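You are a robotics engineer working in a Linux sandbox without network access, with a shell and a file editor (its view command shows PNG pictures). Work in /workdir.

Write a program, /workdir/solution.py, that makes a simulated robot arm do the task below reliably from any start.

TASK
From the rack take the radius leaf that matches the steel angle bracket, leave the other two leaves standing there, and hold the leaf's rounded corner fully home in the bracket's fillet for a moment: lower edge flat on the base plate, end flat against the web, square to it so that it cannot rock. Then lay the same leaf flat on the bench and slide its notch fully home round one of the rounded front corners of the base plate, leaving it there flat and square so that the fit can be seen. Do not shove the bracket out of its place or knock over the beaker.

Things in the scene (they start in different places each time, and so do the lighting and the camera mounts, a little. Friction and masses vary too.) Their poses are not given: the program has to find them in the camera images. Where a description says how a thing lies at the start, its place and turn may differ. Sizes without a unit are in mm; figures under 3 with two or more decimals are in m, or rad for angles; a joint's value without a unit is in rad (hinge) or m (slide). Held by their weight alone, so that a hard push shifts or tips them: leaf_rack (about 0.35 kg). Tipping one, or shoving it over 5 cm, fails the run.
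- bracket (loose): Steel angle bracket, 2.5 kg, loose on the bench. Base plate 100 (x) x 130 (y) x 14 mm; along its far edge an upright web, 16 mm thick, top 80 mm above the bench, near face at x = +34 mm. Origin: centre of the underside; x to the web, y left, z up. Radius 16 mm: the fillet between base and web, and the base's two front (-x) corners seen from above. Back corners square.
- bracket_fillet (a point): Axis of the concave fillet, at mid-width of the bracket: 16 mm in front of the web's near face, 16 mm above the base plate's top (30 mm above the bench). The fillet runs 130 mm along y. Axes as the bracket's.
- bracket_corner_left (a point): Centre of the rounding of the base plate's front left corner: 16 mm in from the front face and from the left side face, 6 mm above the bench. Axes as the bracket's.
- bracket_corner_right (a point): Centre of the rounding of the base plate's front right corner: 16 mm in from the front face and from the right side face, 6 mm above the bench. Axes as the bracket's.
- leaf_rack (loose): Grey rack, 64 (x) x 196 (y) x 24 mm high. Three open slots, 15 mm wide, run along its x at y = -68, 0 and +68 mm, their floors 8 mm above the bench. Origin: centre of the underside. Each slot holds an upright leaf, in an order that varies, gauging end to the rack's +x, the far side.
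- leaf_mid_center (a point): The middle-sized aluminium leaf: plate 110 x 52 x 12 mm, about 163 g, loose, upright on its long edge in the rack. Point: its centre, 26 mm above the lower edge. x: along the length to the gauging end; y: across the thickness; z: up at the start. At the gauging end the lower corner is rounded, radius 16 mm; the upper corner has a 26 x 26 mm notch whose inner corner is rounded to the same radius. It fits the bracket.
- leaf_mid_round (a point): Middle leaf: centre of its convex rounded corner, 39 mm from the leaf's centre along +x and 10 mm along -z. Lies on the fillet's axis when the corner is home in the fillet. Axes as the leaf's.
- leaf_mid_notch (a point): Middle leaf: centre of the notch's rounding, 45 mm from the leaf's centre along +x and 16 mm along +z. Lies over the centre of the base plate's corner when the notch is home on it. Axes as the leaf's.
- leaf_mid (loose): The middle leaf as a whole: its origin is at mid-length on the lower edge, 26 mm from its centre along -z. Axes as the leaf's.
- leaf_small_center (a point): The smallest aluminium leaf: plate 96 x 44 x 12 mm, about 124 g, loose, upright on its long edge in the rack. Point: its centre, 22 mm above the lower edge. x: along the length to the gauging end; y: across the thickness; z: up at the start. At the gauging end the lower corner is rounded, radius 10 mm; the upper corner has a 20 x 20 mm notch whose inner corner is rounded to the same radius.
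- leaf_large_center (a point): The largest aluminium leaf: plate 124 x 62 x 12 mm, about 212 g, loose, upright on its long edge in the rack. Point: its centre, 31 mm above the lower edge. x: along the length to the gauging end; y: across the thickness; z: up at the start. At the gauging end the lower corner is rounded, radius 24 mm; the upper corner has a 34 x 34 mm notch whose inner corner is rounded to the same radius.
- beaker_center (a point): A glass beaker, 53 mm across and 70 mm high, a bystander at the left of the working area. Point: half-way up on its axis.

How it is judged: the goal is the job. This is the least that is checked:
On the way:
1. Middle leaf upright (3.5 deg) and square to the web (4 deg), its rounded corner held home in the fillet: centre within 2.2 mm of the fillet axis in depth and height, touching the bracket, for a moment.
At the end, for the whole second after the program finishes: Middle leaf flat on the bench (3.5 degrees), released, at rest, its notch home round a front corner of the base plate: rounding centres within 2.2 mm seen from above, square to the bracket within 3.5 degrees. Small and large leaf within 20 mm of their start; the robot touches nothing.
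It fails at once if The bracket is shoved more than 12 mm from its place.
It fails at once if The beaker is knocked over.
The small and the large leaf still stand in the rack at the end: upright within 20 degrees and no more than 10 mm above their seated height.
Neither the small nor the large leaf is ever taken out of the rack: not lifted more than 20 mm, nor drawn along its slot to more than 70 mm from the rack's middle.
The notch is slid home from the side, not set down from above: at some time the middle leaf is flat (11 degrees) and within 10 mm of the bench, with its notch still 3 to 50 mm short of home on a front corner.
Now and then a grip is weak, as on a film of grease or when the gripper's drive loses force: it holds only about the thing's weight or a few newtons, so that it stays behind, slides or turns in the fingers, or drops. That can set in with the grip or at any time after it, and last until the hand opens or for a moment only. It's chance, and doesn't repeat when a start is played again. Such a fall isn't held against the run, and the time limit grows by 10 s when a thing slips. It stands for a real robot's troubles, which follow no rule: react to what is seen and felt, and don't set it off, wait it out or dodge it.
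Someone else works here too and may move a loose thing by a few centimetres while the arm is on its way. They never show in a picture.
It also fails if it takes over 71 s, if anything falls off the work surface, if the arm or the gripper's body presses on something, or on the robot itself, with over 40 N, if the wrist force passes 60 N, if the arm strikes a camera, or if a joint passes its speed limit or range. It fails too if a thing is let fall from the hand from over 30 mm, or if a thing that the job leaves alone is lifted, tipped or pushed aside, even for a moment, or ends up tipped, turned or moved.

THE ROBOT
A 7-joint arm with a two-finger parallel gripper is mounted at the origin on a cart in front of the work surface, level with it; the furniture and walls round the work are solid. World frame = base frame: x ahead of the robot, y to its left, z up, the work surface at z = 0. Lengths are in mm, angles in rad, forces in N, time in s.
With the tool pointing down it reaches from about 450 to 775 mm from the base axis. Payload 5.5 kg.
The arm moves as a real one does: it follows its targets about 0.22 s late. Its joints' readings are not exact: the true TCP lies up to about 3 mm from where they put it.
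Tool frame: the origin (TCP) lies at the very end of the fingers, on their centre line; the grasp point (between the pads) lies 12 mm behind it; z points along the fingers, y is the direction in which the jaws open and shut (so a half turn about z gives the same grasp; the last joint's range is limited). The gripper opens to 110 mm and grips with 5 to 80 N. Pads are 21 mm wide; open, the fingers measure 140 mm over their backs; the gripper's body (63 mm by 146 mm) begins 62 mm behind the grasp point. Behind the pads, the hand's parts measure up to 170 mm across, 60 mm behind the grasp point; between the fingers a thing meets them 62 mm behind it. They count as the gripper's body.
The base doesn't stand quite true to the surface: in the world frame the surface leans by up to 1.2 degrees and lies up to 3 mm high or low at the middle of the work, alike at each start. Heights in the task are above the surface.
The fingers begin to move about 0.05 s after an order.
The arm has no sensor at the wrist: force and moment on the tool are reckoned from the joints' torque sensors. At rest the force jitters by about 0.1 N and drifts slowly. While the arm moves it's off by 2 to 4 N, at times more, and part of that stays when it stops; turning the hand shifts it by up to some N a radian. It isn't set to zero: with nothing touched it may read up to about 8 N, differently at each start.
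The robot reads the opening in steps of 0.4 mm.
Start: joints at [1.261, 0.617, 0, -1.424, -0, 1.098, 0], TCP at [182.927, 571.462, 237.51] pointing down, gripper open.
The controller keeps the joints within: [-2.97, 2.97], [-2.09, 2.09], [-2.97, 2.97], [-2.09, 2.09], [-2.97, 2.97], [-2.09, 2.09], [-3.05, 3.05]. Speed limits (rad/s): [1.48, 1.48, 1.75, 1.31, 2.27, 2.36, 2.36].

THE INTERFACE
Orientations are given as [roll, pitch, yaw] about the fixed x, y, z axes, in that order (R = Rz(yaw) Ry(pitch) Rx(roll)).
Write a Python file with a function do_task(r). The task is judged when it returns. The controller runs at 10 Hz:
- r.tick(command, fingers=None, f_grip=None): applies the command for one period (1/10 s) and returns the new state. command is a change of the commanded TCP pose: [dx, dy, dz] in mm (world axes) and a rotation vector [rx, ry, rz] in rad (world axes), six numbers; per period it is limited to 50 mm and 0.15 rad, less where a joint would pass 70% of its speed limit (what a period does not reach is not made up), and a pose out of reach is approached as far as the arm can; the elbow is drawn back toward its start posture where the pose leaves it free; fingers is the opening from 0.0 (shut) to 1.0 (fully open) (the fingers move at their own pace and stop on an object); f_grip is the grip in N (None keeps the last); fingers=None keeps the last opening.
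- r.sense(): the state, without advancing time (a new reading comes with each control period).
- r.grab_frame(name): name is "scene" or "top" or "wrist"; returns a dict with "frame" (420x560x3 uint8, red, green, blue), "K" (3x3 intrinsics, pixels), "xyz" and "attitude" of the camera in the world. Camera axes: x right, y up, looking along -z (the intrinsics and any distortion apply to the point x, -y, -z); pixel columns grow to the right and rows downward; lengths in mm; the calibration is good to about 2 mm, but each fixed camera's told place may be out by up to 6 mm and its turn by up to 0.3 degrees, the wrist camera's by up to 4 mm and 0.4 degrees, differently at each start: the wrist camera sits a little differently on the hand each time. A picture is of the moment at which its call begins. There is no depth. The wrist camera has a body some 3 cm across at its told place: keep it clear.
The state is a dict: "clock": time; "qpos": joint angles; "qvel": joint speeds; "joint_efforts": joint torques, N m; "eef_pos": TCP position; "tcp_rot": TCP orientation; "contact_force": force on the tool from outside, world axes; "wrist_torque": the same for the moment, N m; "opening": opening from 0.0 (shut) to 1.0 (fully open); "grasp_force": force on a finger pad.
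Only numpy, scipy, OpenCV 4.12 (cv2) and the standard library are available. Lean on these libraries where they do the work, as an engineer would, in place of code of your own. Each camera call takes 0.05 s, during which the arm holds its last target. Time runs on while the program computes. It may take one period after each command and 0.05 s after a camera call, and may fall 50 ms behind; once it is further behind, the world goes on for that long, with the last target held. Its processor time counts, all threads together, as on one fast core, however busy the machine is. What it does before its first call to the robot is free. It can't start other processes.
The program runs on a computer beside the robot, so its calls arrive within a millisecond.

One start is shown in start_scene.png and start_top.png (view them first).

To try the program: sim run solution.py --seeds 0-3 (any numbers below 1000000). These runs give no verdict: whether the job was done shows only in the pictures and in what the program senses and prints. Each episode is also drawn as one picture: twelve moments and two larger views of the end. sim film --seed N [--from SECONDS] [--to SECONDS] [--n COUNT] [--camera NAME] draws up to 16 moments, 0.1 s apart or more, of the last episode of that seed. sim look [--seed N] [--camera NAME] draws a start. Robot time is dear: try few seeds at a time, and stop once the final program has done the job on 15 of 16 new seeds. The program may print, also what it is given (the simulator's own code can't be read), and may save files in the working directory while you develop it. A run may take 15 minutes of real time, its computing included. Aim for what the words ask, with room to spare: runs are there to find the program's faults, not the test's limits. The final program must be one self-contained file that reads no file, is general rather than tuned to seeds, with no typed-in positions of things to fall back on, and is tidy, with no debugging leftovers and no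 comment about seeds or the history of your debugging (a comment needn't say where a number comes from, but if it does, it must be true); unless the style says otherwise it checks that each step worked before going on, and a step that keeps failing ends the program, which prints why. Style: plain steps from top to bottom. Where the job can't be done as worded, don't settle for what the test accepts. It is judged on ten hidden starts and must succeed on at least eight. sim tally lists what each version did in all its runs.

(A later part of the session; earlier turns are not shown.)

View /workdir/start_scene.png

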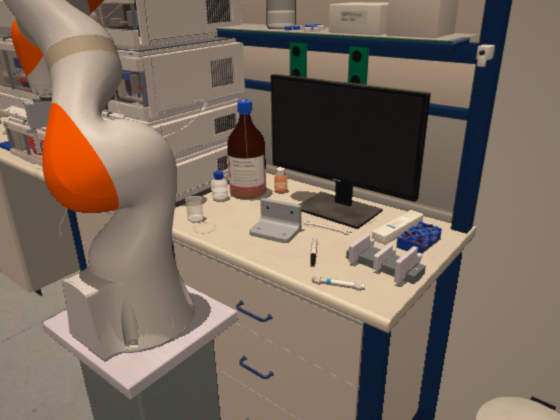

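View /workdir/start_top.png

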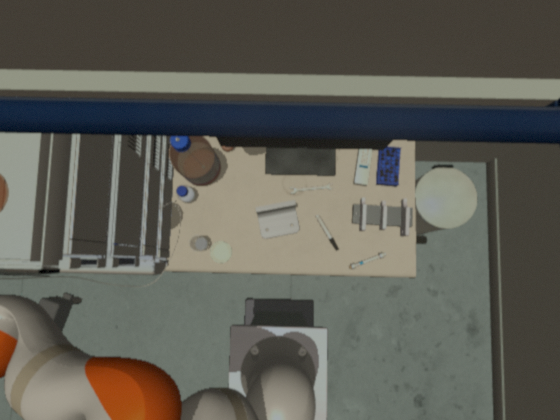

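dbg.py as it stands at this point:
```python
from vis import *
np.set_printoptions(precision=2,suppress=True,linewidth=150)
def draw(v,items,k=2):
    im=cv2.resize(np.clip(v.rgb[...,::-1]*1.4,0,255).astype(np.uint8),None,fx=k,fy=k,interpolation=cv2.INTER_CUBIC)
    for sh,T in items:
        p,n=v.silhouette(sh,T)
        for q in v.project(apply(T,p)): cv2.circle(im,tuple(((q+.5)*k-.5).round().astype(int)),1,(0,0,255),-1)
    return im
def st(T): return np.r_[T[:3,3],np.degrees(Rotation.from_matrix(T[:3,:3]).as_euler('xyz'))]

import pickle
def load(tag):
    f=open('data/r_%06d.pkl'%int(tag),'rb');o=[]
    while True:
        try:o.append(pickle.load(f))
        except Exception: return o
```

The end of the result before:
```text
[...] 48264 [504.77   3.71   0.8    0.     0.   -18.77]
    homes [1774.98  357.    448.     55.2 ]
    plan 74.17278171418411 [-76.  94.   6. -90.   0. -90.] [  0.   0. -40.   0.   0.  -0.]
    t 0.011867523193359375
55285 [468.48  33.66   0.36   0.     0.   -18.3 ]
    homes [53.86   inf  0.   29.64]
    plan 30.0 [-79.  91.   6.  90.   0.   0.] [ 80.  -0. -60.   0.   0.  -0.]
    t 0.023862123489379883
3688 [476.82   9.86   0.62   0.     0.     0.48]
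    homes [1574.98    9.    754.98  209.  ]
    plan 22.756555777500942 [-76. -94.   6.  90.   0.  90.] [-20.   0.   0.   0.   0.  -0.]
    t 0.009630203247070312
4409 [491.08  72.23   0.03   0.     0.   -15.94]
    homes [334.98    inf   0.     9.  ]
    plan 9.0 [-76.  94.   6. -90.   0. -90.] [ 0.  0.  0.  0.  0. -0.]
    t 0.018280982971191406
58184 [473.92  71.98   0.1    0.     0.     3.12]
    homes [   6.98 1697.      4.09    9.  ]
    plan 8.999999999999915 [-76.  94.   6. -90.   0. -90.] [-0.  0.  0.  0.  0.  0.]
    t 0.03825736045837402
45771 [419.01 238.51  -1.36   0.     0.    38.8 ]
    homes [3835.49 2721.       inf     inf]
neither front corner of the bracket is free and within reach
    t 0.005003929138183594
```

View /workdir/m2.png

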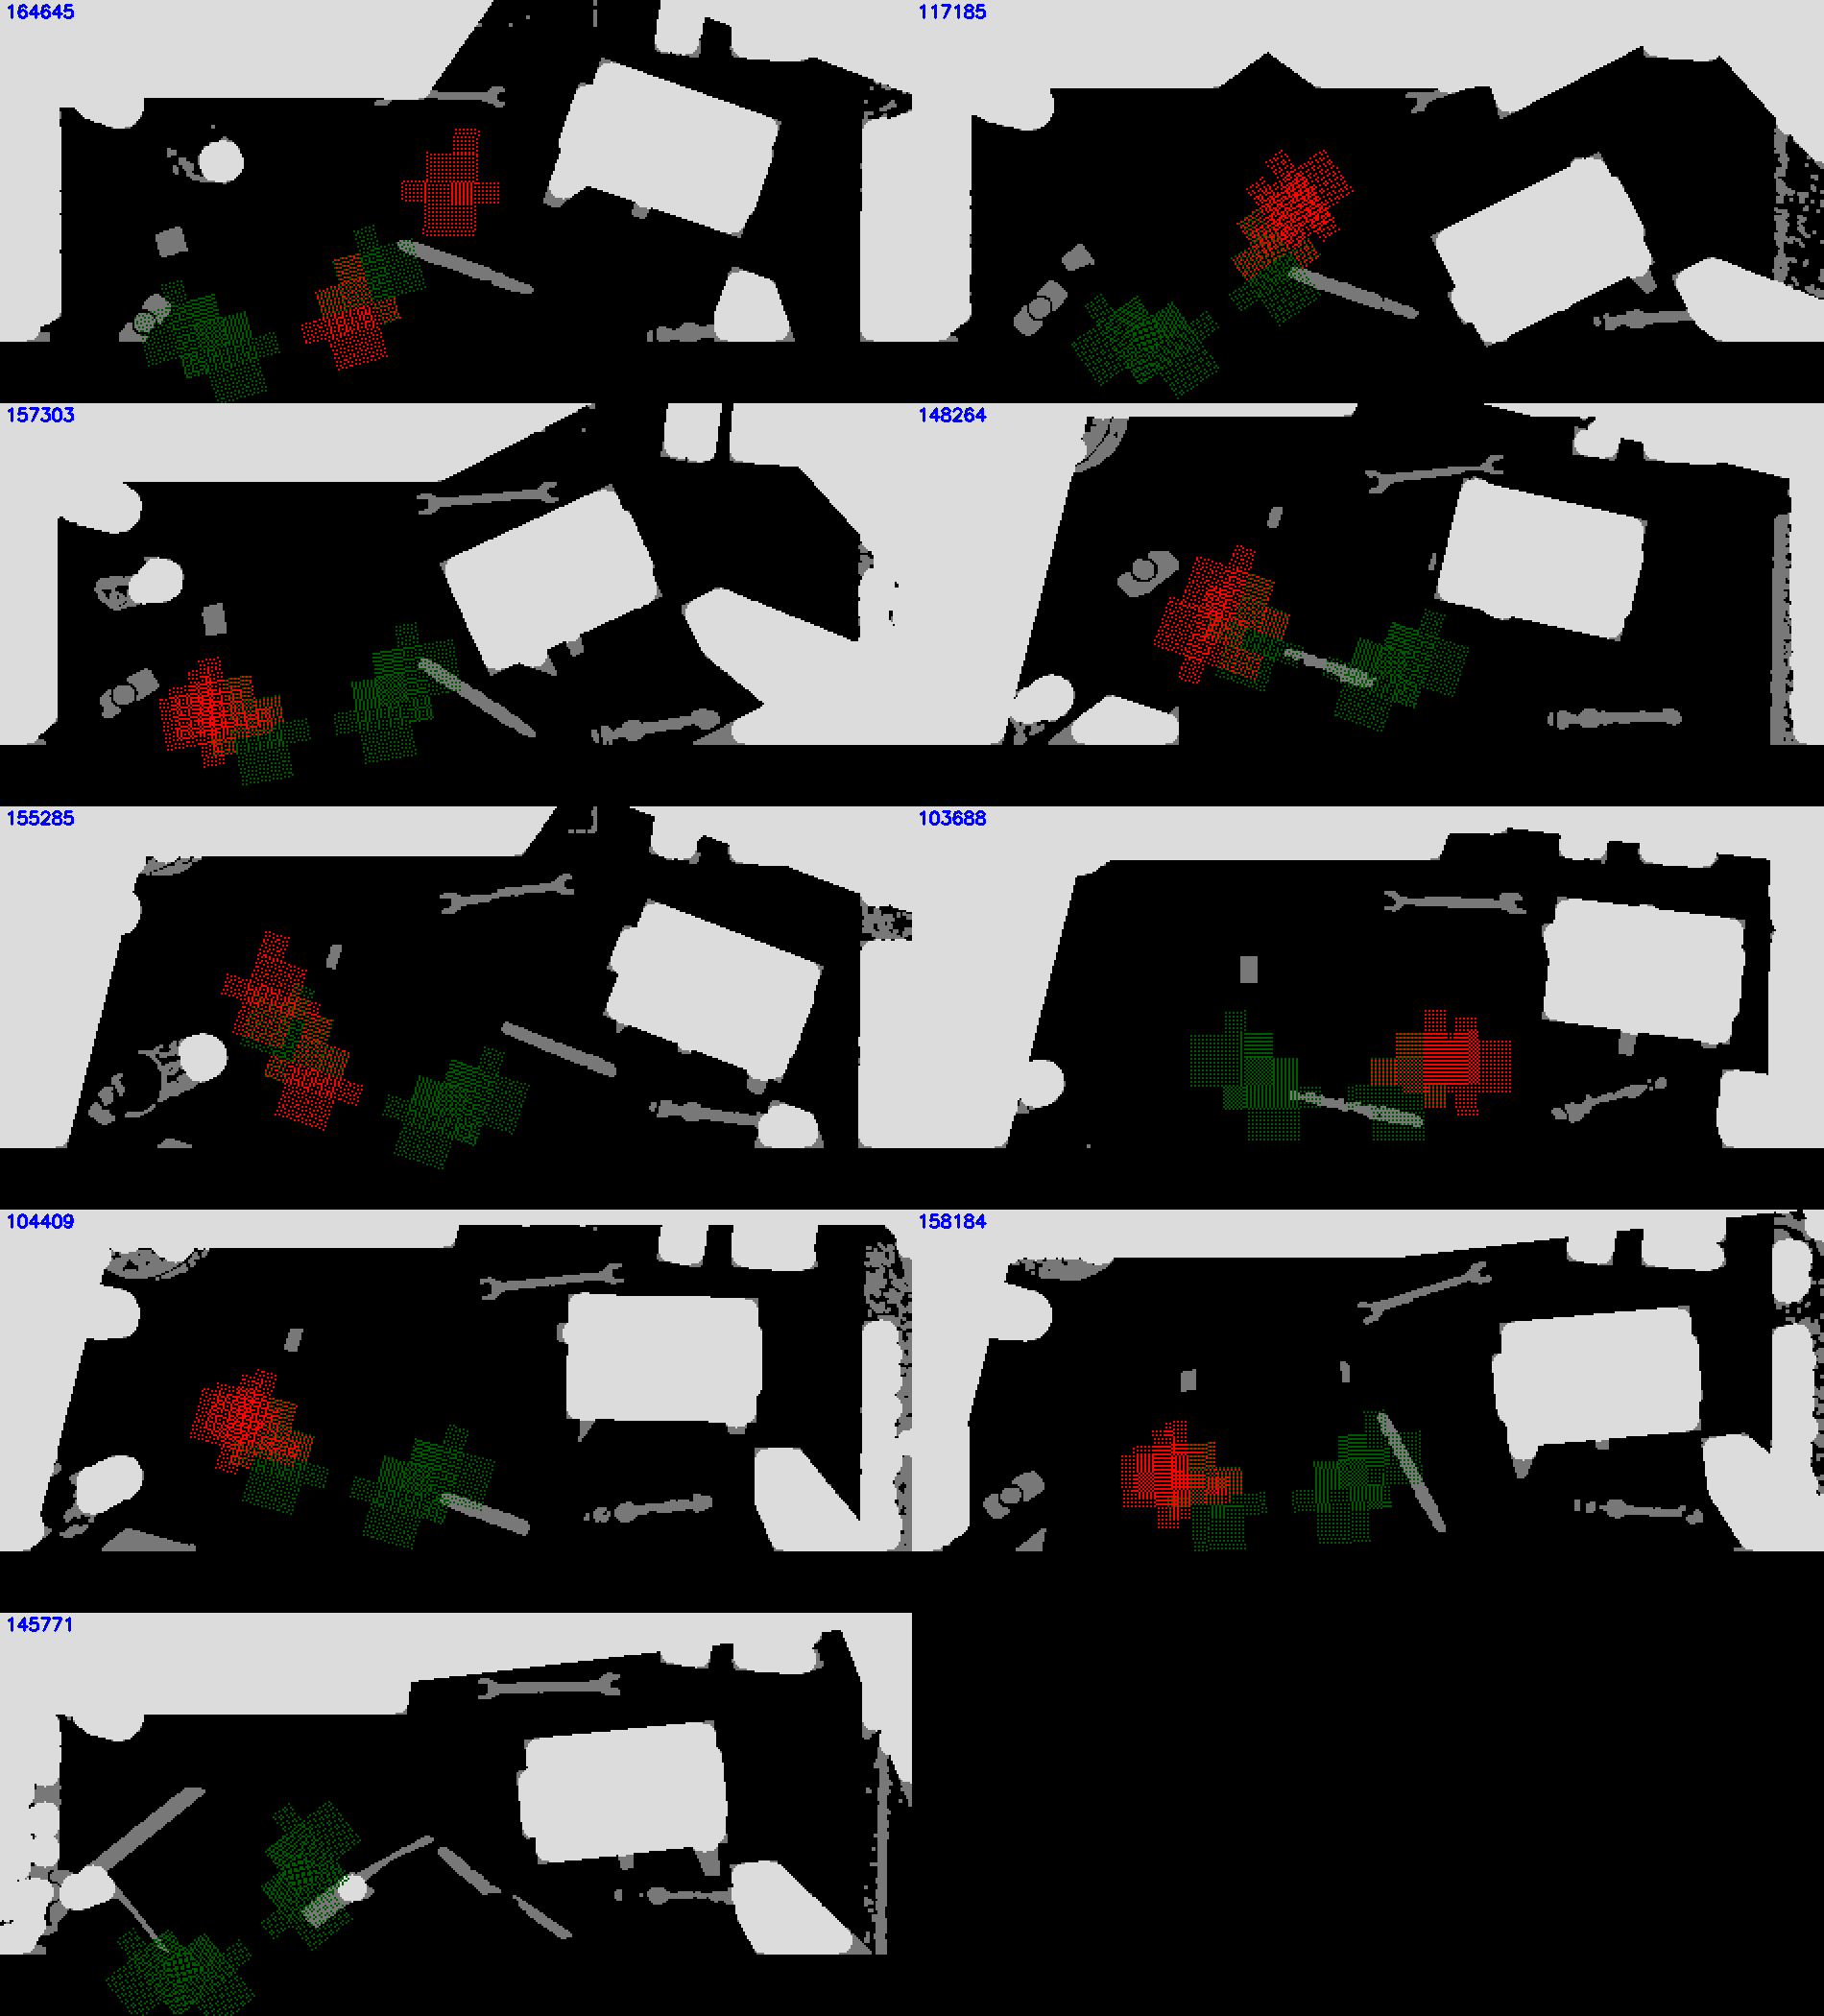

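```bash
cd /workdir; python3 - <<'E'
from dbg import *
B0=pose(457.8,57.8,0,yaw=np.radians(.6));B1=pose(450.8,30.4,0,yaw=np.radians(-14.63))
for x in load(48433):
    if x[0]=='t' and 25.6<x[4]['clock']<27.8:
        s=x[4];H=pose(*s['eef_pos'],*s['tcp_rot'])@TOOL_TO_HAND;o=[]
        for B in (B0,B1):
          for hw,z0 in ((73,74),(73,85),(85,72)):
            b=apply(H,box(np.linspace(-31.5,31.5,15),np.linspace(-hw,hw,60),np.linspace(z0,130,30)))
            o.append((np.abs(apply(inv(B),b)-(42,0,0))-(8,65,80)).max(1).min())
        print(round(s['clock'],1),np.array(o),s['contact_force'])
E
```

```text
25.7 [-3.05 -1.15 -6.33 22.06 22.09 13.63] [8.   2.19 0.62]
25.8 [-3.4  -1.15 -6.38 21.72 21.75 13.62] [8.52 1.87 1.28]
25.9 [-4.23 -1.17 -6.44 20.74 20.77 13.18] [8.75 2.38 1.89]
26.0 [-5.62 -1.21 -6.53 19.57 19.49 12.18] [9.25 2.79 2.83]
26.1 [-6.26 -1.28 -6.6  18.55 18.69 10.47] [9.53 3.01 3.54]
26.2 [-6.31 -1.38 -6.65 16.56 16.84  8.5 ] [8.74 1.89 2.71]
26.3 [-6.35 -1.49 -6.69 14.61 14.63  7.12] [8.71 1.91 2.33]
26.4 [-6.37 -1.61 -6.7  13.08 13.1   5.01] [8.93 2.05 2.33]
26.5 [-6.37 -1.73 -6.7  11.5  11.43  2.95] [9.48 2.37 2.02]
26.6 [-6.36 -1.84 -6.69  9.35  9.16  1.29] [10.13  1.61  2.41]
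26.7 [-6.47 -1.96 -6.66  7.59  7.49 -0.07] [10.02  2.38  1.64]
26.8 [-6.43 -2.07 -6.75  6.07  5.93 -2.2 ] [10.25  2.41  1.85]
26.9 [-6.38 -2.18 -6.72  4.16  4.   -4.05] [10.24  2.65  3.13]
27.0 [-6.31 -2.28 -6.65  2.25  2.27 -5.37] [9.62 1.96 3.19]
27.1 [-6.25 -2.35 -6.59  1.81  1.82 -6.5 ] [9.58 2.45 3.01]
27.2 [-6.22 -2.39 -6.56  1.05  0.87 -6.84] [9.48 2.57 2.82]
27.3 [-6.21 -2.4  -6.55  0.66  0.5  -7.04] [9.61 2.54 3.21]
27.4 [-6.09 -2.1  -6.43  0.44  0.74 -7.1 ] [ 7.21  0.36 -1.54]
27.5 [-6.08  2.51 -6.28  1.62  2.51 -6.7 ] [ 6.38 -5.85 -1.11]
27.6 [-1.49  8.45 -6.19  3.41  7.69 -4.97] [ 5.99 -5.76 -1.15]
27.7 [ 3.31 12.91 -1.83  5.14 12.07 -1.86] [ 6.05 -6.34 -1.23]
```

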